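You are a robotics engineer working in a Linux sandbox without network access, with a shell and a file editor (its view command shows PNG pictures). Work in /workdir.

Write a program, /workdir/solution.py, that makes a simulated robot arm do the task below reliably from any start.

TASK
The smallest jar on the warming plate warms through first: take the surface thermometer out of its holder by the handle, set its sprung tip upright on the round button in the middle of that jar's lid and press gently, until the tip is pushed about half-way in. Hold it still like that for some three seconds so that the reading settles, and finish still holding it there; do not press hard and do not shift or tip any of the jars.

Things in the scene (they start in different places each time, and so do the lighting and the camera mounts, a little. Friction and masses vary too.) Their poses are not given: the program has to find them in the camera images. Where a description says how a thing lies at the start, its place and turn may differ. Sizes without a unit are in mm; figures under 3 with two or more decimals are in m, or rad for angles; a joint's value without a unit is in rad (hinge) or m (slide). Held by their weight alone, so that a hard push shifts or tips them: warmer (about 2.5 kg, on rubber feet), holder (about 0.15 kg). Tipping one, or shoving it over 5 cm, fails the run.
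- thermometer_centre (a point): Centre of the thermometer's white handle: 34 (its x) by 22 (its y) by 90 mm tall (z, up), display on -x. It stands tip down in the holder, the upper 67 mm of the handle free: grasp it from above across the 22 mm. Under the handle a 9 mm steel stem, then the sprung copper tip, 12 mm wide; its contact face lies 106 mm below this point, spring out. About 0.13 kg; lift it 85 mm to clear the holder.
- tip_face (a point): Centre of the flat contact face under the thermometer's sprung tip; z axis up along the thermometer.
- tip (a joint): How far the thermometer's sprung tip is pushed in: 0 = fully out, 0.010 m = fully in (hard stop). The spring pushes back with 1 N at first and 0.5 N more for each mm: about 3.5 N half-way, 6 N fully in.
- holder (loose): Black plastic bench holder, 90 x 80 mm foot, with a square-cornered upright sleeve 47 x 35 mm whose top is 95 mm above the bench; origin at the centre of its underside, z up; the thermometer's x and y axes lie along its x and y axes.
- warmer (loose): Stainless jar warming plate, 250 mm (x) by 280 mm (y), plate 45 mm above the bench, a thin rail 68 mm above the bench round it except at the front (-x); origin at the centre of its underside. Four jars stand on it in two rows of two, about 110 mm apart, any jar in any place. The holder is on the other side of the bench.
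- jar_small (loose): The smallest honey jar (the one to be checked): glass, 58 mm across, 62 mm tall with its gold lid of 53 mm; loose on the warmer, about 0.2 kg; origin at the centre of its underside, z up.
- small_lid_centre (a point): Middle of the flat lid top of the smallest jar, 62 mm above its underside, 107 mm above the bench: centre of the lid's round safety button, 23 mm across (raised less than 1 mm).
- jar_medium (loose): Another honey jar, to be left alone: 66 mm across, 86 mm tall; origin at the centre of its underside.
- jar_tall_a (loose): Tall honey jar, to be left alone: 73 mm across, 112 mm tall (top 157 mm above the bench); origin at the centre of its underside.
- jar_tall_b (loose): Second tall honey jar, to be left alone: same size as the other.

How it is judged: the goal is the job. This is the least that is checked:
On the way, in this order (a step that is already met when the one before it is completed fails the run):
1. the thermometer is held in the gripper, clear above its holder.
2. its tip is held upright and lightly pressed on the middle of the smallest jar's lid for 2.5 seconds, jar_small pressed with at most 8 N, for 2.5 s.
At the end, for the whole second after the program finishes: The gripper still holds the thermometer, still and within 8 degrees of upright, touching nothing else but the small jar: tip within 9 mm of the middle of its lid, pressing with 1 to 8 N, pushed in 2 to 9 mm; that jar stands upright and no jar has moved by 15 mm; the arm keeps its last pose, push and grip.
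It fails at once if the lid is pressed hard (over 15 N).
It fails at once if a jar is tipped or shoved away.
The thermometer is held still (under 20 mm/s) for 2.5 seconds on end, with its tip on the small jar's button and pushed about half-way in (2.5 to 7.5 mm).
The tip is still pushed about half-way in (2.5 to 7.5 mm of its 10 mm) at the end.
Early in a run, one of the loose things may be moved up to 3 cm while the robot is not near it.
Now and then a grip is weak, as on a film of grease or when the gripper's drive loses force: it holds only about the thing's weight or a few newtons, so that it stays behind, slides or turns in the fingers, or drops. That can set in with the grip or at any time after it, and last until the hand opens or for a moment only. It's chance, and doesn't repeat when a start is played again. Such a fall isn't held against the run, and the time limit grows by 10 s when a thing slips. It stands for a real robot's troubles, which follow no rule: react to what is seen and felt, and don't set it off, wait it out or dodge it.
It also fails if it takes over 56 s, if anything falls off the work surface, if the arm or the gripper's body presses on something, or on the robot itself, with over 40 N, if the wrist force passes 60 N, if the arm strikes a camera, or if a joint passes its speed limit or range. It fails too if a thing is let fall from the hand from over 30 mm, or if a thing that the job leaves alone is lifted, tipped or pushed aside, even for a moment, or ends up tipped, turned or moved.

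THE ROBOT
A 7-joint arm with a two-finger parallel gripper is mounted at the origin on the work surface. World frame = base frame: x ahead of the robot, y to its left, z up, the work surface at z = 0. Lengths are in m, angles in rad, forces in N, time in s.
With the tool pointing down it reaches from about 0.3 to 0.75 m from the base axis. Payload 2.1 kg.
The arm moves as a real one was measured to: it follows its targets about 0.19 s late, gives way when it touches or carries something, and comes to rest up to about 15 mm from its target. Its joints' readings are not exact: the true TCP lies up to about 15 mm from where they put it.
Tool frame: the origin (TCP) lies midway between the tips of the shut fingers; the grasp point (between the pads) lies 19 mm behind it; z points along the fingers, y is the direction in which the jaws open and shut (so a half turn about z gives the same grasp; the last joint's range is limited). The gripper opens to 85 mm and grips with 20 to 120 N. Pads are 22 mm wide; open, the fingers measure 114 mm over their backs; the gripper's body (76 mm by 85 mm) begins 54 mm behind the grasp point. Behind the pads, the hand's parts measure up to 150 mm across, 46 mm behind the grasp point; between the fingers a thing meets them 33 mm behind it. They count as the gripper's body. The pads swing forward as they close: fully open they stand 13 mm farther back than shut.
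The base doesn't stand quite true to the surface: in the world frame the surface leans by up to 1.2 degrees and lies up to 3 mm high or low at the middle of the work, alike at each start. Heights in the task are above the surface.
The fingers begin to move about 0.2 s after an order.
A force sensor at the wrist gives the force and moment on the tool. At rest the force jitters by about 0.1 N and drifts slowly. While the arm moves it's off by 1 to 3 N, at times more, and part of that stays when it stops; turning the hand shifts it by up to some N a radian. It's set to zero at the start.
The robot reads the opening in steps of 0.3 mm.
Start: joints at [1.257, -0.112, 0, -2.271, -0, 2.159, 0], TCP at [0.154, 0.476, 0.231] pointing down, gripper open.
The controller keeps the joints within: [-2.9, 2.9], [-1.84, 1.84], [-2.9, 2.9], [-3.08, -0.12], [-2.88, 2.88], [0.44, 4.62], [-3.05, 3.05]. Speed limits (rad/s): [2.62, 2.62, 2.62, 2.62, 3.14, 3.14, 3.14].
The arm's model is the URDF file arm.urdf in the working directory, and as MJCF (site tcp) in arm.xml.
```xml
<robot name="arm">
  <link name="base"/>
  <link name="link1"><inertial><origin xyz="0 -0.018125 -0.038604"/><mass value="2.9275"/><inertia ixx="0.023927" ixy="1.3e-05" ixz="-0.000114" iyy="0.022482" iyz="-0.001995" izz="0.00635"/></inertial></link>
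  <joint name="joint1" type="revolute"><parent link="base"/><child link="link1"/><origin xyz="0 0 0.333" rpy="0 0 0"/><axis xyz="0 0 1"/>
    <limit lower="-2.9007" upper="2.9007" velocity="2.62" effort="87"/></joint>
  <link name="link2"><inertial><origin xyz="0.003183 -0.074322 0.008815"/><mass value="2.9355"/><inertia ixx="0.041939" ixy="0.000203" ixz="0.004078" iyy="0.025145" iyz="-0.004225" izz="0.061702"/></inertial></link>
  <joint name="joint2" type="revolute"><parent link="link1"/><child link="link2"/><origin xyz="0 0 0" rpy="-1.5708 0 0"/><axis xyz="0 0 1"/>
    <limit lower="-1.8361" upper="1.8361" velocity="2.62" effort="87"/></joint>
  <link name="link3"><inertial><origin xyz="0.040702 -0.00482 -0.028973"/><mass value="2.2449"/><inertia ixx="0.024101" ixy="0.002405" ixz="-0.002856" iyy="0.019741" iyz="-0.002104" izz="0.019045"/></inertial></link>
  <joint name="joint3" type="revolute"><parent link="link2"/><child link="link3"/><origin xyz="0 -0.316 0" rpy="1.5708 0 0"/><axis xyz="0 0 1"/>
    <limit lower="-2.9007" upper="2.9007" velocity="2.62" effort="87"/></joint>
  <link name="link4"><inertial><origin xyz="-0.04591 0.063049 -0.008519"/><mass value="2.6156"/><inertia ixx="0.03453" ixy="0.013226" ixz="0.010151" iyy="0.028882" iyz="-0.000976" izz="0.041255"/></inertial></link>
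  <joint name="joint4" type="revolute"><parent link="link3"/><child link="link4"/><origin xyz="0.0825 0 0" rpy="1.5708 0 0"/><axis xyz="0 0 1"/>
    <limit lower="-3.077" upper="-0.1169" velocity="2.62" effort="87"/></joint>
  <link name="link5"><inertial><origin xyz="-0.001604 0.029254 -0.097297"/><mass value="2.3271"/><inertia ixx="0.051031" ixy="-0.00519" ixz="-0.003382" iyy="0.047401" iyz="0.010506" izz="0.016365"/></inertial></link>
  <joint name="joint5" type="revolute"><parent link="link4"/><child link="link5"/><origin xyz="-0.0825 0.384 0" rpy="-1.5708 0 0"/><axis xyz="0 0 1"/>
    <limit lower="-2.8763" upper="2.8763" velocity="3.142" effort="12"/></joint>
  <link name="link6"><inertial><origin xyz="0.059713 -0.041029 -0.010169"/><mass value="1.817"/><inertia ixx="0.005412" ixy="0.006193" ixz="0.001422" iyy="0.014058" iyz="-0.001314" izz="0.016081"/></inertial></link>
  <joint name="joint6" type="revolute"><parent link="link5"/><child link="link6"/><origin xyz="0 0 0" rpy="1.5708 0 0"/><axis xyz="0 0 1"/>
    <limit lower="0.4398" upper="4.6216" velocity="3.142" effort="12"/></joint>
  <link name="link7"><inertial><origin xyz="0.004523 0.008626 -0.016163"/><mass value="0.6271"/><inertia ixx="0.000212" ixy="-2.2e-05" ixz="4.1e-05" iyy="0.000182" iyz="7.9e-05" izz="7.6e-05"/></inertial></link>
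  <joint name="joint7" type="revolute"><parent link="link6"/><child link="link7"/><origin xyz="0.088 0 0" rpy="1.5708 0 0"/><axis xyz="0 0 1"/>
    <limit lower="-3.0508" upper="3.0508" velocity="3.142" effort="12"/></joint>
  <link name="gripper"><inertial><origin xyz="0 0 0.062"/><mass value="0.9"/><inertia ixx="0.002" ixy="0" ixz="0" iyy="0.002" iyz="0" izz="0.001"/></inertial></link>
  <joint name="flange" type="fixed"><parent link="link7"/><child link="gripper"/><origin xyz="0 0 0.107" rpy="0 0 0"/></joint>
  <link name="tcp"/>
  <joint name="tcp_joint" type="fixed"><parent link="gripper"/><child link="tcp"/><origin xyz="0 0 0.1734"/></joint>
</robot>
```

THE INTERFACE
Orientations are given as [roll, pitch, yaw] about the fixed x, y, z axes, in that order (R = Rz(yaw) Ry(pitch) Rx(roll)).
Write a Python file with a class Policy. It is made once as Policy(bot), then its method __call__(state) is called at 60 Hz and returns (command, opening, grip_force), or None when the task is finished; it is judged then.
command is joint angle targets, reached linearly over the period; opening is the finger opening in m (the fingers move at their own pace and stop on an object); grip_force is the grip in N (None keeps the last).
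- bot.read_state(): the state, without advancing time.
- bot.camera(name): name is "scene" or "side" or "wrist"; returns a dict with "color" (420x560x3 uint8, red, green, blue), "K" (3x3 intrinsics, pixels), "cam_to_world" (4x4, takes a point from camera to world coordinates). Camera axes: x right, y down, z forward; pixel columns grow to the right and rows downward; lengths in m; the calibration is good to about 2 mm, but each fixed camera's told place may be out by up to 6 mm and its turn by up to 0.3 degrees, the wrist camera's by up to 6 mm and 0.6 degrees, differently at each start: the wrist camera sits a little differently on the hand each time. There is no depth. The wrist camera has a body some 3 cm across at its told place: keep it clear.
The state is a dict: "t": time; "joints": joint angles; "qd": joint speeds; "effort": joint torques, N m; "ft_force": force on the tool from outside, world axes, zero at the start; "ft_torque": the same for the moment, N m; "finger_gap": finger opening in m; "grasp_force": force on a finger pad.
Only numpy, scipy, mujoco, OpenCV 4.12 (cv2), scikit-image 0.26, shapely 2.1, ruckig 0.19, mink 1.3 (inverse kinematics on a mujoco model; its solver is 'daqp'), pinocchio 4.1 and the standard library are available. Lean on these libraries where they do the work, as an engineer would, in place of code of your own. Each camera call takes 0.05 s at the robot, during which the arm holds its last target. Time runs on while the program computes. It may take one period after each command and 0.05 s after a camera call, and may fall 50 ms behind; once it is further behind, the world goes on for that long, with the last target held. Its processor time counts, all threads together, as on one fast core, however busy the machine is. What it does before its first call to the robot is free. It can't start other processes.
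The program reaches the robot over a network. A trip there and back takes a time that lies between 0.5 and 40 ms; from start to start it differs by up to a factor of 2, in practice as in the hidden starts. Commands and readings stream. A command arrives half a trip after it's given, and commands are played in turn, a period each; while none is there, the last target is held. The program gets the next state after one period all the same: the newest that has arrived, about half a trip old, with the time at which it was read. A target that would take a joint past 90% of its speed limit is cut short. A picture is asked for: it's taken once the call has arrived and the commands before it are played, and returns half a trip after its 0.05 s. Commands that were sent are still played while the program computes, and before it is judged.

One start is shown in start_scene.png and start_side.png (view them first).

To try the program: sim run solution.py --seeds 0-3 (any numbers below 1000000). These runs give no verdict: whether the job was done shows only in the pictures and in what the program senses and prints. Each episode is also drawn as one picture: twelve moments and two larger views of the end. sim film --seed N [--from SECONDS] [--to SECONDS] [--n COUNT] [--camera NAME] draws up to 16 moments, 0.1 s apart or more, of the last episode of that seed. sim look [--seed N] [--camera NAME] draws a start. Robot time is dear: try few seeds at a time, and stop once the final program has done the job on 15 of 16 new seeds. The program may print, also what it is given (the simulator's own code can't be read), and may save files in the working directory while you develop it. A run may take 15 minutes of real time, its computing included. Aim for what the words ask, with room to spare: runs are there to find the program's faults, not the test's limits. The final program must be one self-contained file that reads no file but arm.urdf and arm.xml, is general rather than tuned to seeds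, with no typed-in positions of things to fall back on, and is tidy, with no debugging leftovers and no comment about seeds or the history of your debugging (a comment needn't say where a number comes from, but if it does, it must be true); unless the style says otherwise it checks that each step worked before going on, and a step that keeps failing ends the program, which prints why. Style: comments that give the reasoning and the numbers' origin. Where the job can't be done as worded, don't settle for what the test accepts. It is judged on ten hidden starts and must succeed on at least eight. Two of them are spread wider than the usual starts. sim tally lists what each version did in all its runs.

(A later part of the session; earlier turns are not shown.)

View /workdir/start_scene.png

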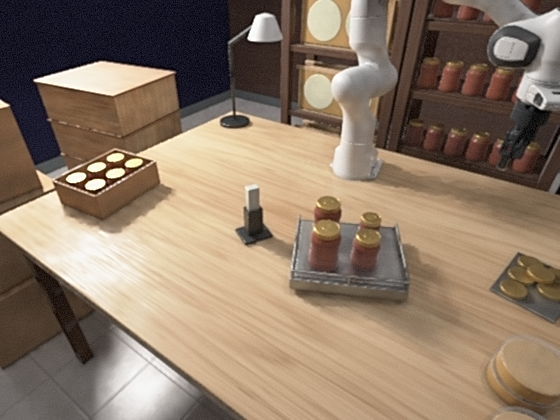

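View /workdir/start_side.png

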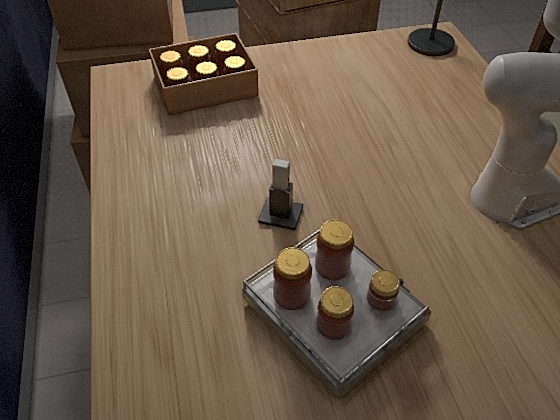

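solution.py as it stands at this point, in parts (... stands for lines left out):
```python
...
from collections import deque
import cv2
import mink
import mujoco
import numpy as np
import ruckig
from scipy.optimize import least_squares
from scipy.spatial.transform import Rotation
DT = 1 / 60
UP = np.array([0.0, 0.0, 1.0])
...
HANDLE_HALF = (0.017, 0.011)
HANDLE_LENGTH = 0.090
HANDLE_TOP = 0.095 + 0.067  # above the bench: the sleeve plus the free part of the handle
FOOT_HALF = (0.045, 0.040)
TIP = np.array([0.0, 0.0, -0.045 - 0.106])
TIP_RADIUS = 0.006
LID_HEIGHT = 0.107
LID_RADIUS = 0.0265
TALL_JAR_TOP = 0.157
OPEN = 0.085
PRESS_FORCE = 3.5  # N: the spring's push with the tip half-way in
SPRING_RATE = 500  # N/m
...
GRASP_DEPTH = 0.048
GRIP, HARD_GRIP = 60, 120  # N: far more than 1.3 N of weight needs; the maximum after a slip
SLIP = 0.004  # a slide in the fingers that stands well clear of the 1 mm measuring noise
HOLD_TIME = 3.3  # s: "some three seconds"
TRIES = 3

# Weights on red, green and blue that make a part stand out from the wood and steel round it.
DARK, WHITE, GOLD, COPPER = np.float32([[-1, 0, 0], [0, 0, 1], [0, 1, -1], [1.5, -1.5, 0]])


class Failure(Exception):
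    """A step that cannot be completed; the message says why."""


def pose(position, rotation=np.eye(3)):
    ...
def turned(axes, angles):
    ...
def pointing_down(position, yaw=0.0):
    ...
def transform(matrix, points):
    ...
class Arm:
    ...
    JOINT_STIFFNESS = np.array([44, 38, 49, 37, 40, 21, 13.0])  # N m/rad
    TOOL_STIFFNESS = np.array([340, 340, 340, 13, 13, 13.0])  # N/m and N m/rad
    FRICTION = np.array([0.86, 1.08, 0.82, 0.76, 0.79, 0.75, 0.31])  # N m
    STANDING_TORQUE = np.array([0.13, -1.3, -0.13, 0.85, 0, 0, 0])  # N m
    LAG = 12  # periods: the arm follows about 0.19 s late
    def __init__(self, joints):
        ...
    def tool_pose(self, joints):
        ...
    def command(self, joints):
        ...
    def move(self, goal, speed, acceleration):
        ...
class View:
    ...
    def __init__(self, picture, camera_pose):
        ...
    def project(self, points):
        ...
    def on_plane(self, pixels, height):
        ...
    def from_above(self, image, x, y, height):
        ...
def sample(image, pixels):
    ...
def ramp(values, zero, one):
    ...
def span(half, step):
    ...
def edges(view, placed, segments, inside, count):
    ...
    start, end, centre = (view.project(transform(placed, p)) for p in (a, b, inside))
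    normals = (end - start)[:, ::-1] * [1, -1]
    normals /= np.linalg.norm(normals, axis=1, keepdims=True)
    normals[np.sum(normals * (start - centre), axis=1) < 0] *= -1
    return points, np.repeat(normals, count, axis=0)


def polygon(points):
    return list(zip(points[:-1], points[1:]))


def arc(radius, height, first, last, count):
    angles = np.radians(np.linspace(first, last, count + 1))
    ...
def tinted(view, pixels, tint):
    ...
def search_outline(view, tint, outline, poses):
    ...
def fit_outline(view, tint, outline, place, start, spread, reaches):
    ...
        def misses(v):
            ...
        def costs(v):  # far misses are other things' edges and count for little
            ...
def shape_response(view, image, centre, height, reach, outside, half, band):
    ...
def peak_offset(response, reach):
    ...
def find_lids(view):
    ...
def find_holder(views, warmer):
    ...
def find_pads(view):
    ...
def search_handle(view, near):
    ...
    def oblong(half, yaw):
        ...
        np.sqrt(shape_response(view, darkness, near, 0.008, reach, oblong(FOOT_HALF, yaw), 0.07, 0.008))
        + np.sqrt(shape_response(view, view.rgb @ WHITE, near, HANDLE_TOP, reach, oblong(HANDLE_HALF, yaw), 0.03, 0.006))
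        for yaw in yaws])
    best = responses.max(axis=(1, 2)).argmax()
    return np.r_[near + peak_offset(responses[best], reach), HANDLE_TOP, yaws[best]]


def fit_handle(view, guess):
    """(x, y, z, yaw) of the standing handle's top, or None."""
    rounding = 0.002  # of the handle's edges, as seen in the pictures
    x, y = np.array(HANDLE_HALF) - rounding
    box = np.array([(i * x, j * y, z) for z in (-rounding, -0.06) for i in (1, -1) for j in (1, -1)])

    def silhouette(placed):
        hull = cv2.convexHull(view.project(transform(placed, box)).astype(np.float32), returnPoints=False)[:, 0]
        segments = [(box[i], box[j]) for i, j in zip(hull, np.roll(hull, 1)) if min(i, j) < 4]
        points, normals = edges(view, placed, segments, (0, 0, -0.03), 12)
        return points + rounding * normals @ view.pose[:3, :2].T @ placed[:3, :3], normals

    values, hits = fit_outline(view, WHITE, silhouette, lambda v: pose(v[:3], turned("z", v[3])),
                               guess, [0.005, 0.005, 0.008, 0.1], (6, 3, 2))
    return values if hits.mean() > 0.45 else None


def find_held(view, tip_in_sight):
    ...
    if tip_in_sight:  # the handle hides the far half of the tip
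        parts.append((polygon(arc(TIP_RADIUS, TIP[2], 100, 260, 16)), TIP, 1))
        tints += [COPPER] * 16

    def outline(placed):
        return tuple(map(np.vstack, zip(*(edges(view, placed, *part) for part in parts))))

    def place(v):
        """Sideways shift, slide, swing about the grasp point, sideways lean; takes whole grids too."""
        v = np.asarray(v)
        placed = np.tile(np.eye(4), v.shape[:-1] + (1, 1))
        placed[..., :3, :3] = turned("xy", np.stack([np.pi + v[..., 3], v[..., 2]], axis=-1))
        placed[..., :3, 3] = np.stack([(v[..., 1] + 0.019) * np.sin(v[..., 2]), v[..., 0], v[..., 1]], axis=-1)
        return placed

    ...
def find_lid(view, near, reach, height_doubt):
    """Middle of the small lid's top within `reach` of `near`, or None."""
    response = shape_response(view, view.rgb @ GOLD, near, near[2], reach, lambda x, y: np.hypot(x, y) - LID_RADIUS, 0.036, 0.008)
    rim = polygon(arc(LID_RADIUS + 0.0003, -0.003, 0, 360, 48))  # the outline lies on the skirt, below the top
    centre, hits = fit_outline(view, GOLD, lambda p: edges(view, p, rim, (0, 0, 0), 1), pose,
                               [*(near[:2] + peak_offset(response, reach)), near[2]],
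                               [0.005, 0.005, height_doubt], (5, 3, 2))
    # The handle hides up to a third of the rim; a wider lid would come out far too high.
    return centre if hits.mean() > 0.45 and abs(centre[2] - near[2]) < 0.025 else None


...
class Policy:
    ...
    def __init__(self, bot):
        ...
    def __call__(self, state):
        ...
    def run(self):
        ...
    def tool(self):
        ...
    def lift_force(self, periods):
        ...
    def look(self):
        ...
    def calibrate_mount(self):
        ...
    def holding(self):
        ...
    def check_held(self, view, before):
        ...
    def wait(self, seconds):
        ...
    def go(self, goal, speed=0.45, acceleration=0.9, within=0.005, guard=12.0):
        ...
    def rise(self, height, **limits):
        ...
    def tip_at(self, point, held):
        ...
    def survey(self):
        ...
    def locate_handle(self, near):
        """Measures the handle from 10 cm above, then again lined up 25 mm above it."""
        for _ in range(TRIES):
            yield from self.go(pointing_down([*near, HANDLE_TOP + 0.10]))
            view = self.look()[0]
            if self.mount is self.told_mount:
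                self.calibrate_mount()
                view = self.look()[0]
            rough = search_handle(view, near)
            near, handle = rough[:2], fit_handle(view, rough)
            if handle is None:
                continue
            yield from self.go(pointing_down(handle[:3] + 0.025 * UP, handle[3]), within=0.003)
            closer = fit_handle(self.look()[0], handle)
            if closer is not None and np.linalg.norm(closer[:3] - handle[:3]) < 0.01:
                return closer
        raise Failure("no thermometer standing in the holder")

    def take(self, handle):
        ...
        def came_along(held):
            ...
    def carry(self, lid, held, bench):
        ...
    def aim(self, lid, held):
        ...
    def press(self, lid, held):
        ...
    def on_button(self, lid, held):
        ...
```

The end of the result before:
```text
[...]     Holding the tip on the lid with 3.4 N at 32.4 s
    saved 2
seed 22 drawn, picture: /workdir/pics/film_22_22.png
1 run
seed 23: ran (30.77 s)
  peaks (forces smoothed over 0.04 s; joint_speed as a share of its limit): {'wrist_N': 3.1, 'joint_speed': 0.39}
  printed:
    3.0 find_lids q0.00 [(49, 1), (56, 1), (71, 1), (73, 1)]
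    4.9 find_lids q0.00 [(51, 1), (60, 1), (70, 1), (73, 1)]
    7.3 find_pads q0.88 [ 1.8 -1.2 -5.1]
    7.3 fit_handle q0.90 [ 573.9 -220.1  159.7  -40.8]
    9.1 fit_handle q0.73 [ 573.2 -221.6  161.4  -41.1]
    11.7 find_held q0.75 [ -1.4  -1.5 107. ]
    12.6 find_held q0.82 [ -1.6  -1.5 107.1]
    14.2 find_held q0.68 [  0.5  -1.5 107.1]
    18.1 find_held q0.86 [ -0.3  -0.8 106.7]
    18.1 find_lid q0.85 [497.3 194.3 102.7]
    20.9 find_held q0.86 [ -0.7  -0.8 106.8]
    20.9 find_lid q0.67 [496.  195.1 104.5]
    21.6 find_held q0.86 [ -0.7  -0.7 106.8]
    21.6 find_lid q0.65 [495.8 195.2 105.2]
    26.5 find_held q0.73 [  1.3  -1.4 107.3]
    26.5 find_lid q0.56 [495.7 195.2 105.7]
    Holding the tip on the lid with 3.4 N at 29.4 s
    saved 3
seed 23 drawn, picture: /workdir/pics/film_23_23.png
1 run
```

```bash
cd /workdir; cat > dev/t2.py <<'E'
import sys;sys.path.insert(0,'.')
import solution as S,pickle,glob,time,cv2,numpy as np
from solution import *
np.set_printoptions(precision=1,suppress=True,linewidth=200)
last={}
_f=S.fit_outline
def fo(view,image,outline,place,*a):
    v,h=_f(view,image,outline,place,*a);last.update(px=view.project(transform(place(v),outline(place(v))[0])),h=h);return v,h
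S.fit_outline=fo
def draw(big):
    for u,h in zip(last['px'],last['h']):cv2.circle(big,tuple(((u+.5)*3).astype(int)),2,(0,255,0) if h else (0,0,255),-1)
rows=[]
for n in sys.argv[1:]:
    W,L,mount,told=pickle.load(open('dev/runs/r%02d.pkl'%int(n),'rb'));r=[]
    for k in (4,5,-2,-1):
        c=W[k];big=cv2.resize(c['color'][...,::-1],None,fx=3,fy=3,interpolation=cv2.INTER_CUBIC);T=c['cam_to_world']@np.linalg.inv(told);v=View(c,T@mount)
        if k>0:
            if k==4:h=search_handle(v,T[:2,3])
            h=fit_handle(v,h);draw(big);print(n,k,h*1e3,last['h'].mean());r.append(big[480:1020,780:1260])
        else:
            H=find_held(View(c,mount),True);draw(big);l=find_lid(v,np.r_[T[:2,3],.107],.03,.003);draw(big);print(n,k,l*1e3,last['h'].mean());r.append(big[420:960,740:1220])
    rows.append(np.hstack(r))
cv2.imwrite('m.png',np.vstack(rows))
E
python dev/t2.py 0 1 2 3
```

View /workdir/m.png

View /workdir/pics/film_22_22.png

```text
0 4 [592.6 212.7 157.7 713.5] 0.8333333333333334
0 5 [588.9 213.7 163.6 692. ] 0.875
0 -2 [530.  -99.2 106.7] 0.7708333333333334
0 -1 [529.8 -98.9 107. ] 0.75
1 4 [ 585.  -173.2  159.  -713.5] 0.8541666666666666
1 5 [ 582.3 -172.9  165.7 -720.5] 0.7083333333333334
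1 -2 [460.6 295.6 103.1] 0.5833333333333334
1 -1 [460.  295.9 104.8] 0.6041666666666666
2 4 [633.7 198.4 168.4 293.9] 0.8833333333333333
2 5 [638.5 200.7 158.  284.2] 0.75
2 -2 [ 403.1 -276.3  110.2] 0.6041666666666666
2 -1 [ 403.2 -275.8  110. ] 0.6041666666666666
3 4 [ 573.8 -220.1  160.  -707.4] 0.8958333333333334
3 5 [ 572.4 -221.2  162.7 -715.7] 0.6875
3 -2 [495.4 195.4 106.2] 0.6041666666666666
3 -1 [495.5 195.3 106. ] 0.5416666666666666
```

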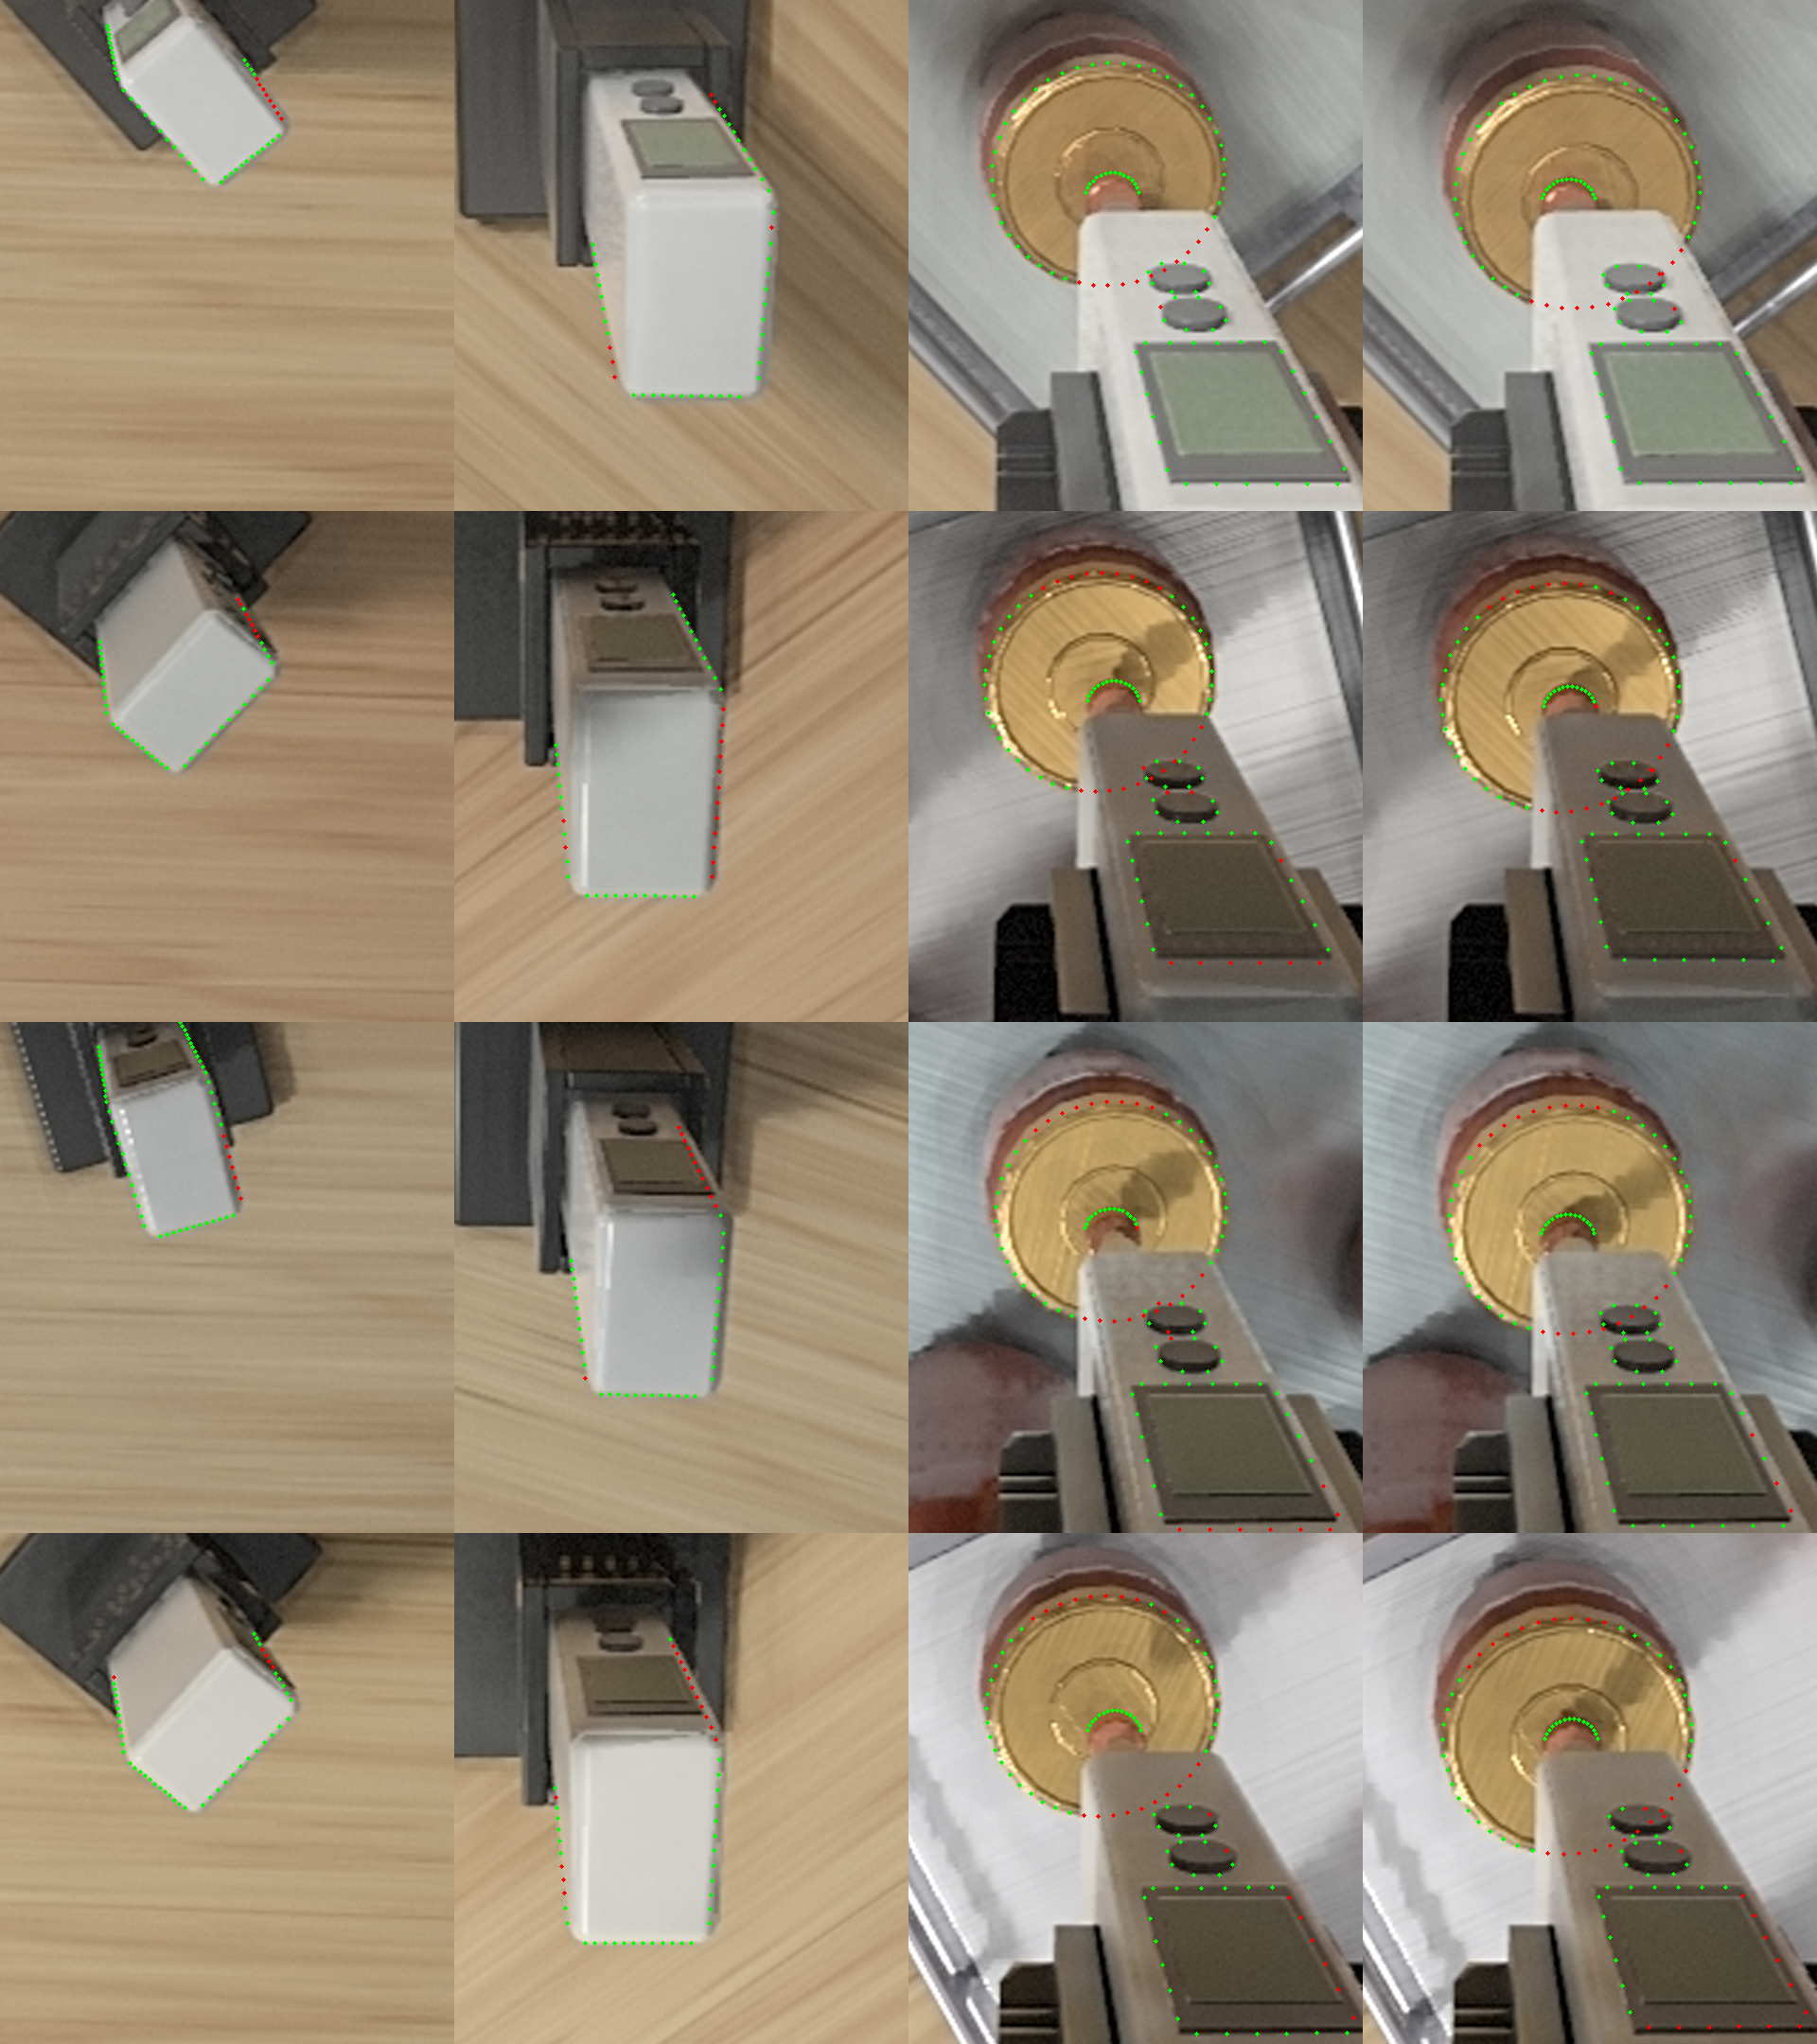

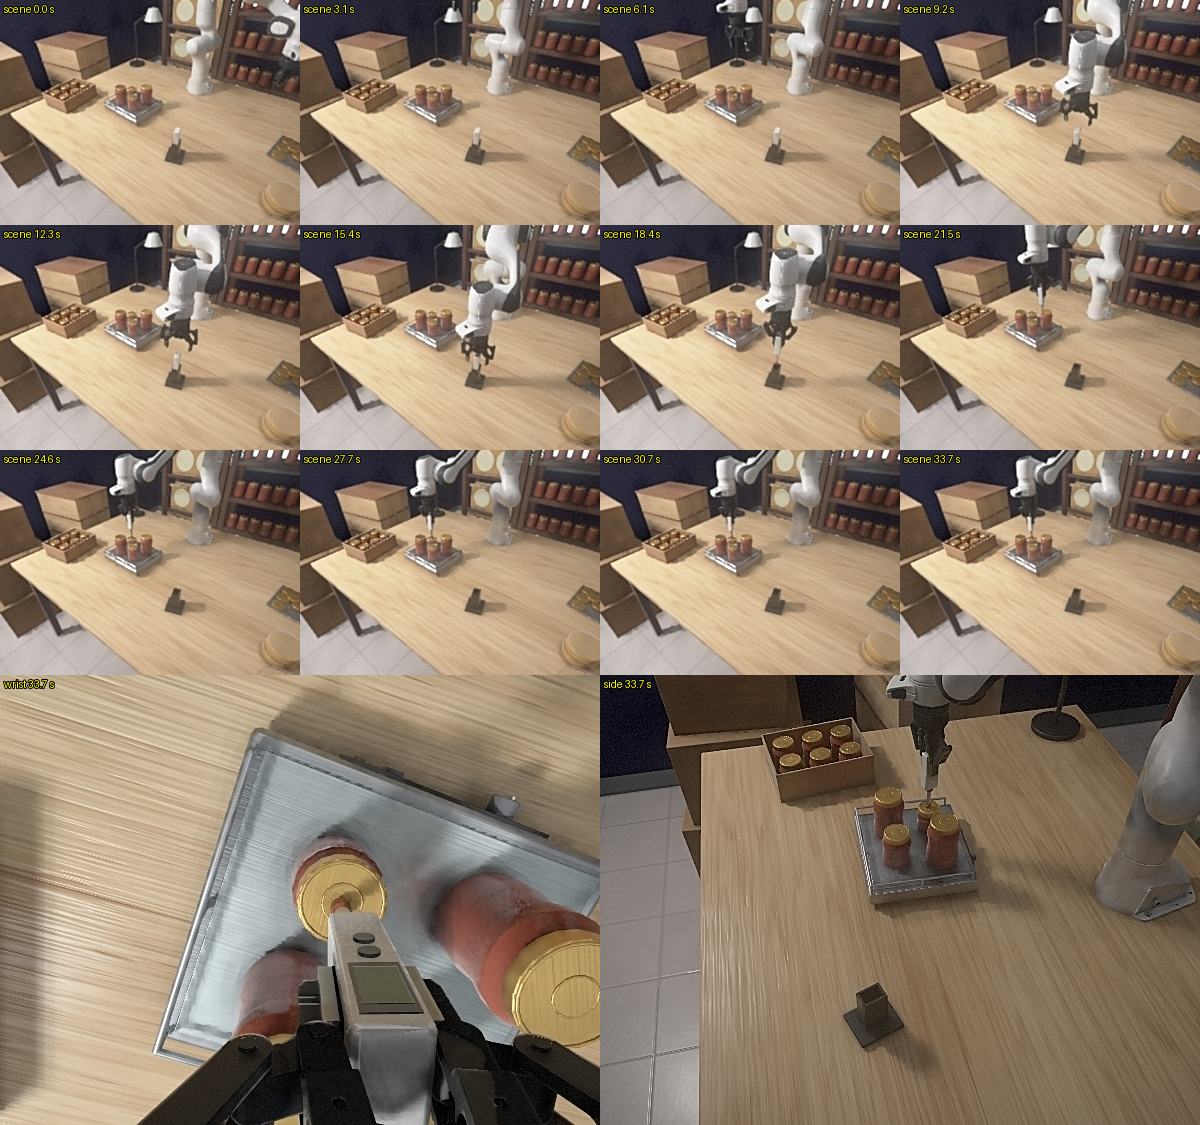

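```bash
cd /workdir; python - <<'E'
s=open('solution.py').read()
def rep(a,b):
    global s
    assert a in s,a
    s=s.replace(a,b)
a=s.index("def fit_handle(");b=s.index("    def place(v):\n        \"\"\"Sideways")
s=s[:a]+'''def display_outline(view, placed):
    """40 points round the display's frame and the two buttons, as measured in wrist pictures."""
    x = -HANDLE_HALF[0]
    frame = [(x, -0.008, -0.0083), (x, -0.008, -0.041), (x, 0.0099, -0.041), (x, 0.0099, -0.0083)]
    button = arc(1, 0, 0, 360, 8)[:, [2, 0, 1]] * [0, 0.0047, 0.0062]
    return joined(edges(view, placed, polygon(frame + frame[:1]), (x, 0, -0.024), 6),
                  *(edges(view, placed, polygon(button + centre), centre, 1)
                    for centre in [(x, 0.0008, -0.0501), (x, 0.0008, -0.0629)]))


def fit_handle(view, guess, facing_display):
    """(x, y, z, yaw) of the standing handle's top, or None."""
    rounding = 0.002  # of the handle's edges, as seen in the pictures
    x, y = np.array(HANDLE_HALF) - rounding
    box = np.array([(i * x, j * y, z) for z in (-rounding, -0.06) for i in (1, -1) for j in (1, -1)])

    def place(v):
        return pose(v[:3], turned("z", v[3]))

    hull = cv2.convexHull(np.float32(view.project(transform(place(guess), box))), returnPoints=False)[:, 0]
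    silhouette = [(box[i], box[j]) for i, j in zip(hull, np.roll(hull, 1)) if min(i, j) < 4]
    tints = [WHITE] * 12 * len(silhouette) + [DARK] * 40 * facing_display

    def outline(placed):
        points, normals = edges(view, placed, silhouette, (0, 0, -0.03), 12)
        rim = points + rounding * normals @ view.pose[:3, :2].T @ placed[:3, :3], normals
        return joined(rim, display_outline(view, placed)) if facing_display else rim

    # The display's fine edges lie close together, so the fit must start within about 2 pixels.
    starts = guess + np.mgrid[-6:7, -4:5, -10:11:2, 0:1].reshape(4, -1).T / 1000
    poses = np.tile(place(guess), (len(starts), 1, 1))
    poses[:, :3, 3] = starts[:, :3]
    values, hits = fit_outline(view, tints, outline, place, starts[search_outline(view, tints, outline, poses)],
                               [0.005, 0.005, 0.008, 0.1], (4, 3, 2))
    return values if hits.mean() > 0.45 else None


def find_held(view, tip_in_sight):
    """The held thermometer's pose in the tool frame, or None.

    The grasp centres it in x. Between flat pads it can then slide along z and swing about y;
    the small sideways terms take up what is left of the camera's error.
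    """
    tip = polygon(arc(TIP_RADIUS, TIP[2], 100, 260, 16))  # the handle hides its far half
    tints = [DARK] * 40 + [COPPER] * len(tip) * tip_in_sight

    def outline(placed):
        display = display_outline(view, placed)
        return joined(display, edges(view, placed, tip, TIP, 1)) if tip_in_sight else display

'''+s[b:]
rep("def polygon(points):",'''def joined(*outlines):
    return tuple(map(np.vstack, zip(*outlines)))


def polygon(points):''')
rep("fit_handle(view, rough)","fit_handle(view, rough, facing_display=False)")
rep("fit_handle(self.look()[0], handle)","fit_handle(self.look()[0], handle, facing_display=True)")
rep("np.linalg.norm(closer[:3] - handle[:3]) < 0.01:","np.linalg.norm(closer[:3] - handle[:3]) < 0.015:")
rep("[0, 0, 1], [0, 1, -1]","[-0.6, 0, 1.2], [0, 1, -1]")
rep("""    rim = polygon(arc(LID_RADIUS + 0.0003, -0.003, 0, 360, 48))  # the outline lies on the skirt, below the top
""","""    # On the camera's side the outline is the lower edge of the skirt, some 9 mm down in the pictures.
    rim = arc(LID_RADIUS, -0.001, 0, 360, 48)
    rim[rim[:, :2] @ (view.pose[:2, 3] - near[:2]) > 0, 2] = -0.009
    rim = polygon(rim)
""")
open('solution.py','w').write(s)
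E
sed -i 's/h=fit_handle(v,h)/h=fit_handle(v,h,k==5)/' dev/t2.py; python dev/t2.py 0 1 2 3
```

View /workdir/m.png

```text
0 4 [592.6 212.7 157.8 705.8] 0.8333333333333334
0 5 [590.1 215.5 160.2 710.3] 0.7840909090909091
0 -2 [530.4 -98.5 105.4] 0.7291666666666666
0 -1 [530.4 -97.9 105.1] 0.7083333333333334
1 4 [ 585.3 -173.1  158.4 -711.2] 0.875
1 5 [ 583.9 -174.2  162.  -712. ] 0.7159090909090909
1 -2 [459.4 296.1 105.1] 0.5416666666666666
1 -1 [459.  296.3 106.3] 0.5833333333333334
2 4 [633.6 198.4 168.9 295.8] 0.8666666666666667
2 5 [637.3 200.3 160.1 267.1] 0.8181818181818182
2 -2 [ 403.4 -276.1  109.2] 0.75
2 -1 [ 402.5 -276.2  111.1] 0.6875
3 4 [ 574.7 -219.8  158.3 -708.3] 0.8125
3 5 [ 571.8 -220.9  163.6 -708.2] 0.7045454545454546
3 -2 [494.8 195.7 106.8] 0.625
3 -1 [494.8 195.7 107. ] 0.5208333333333334
```

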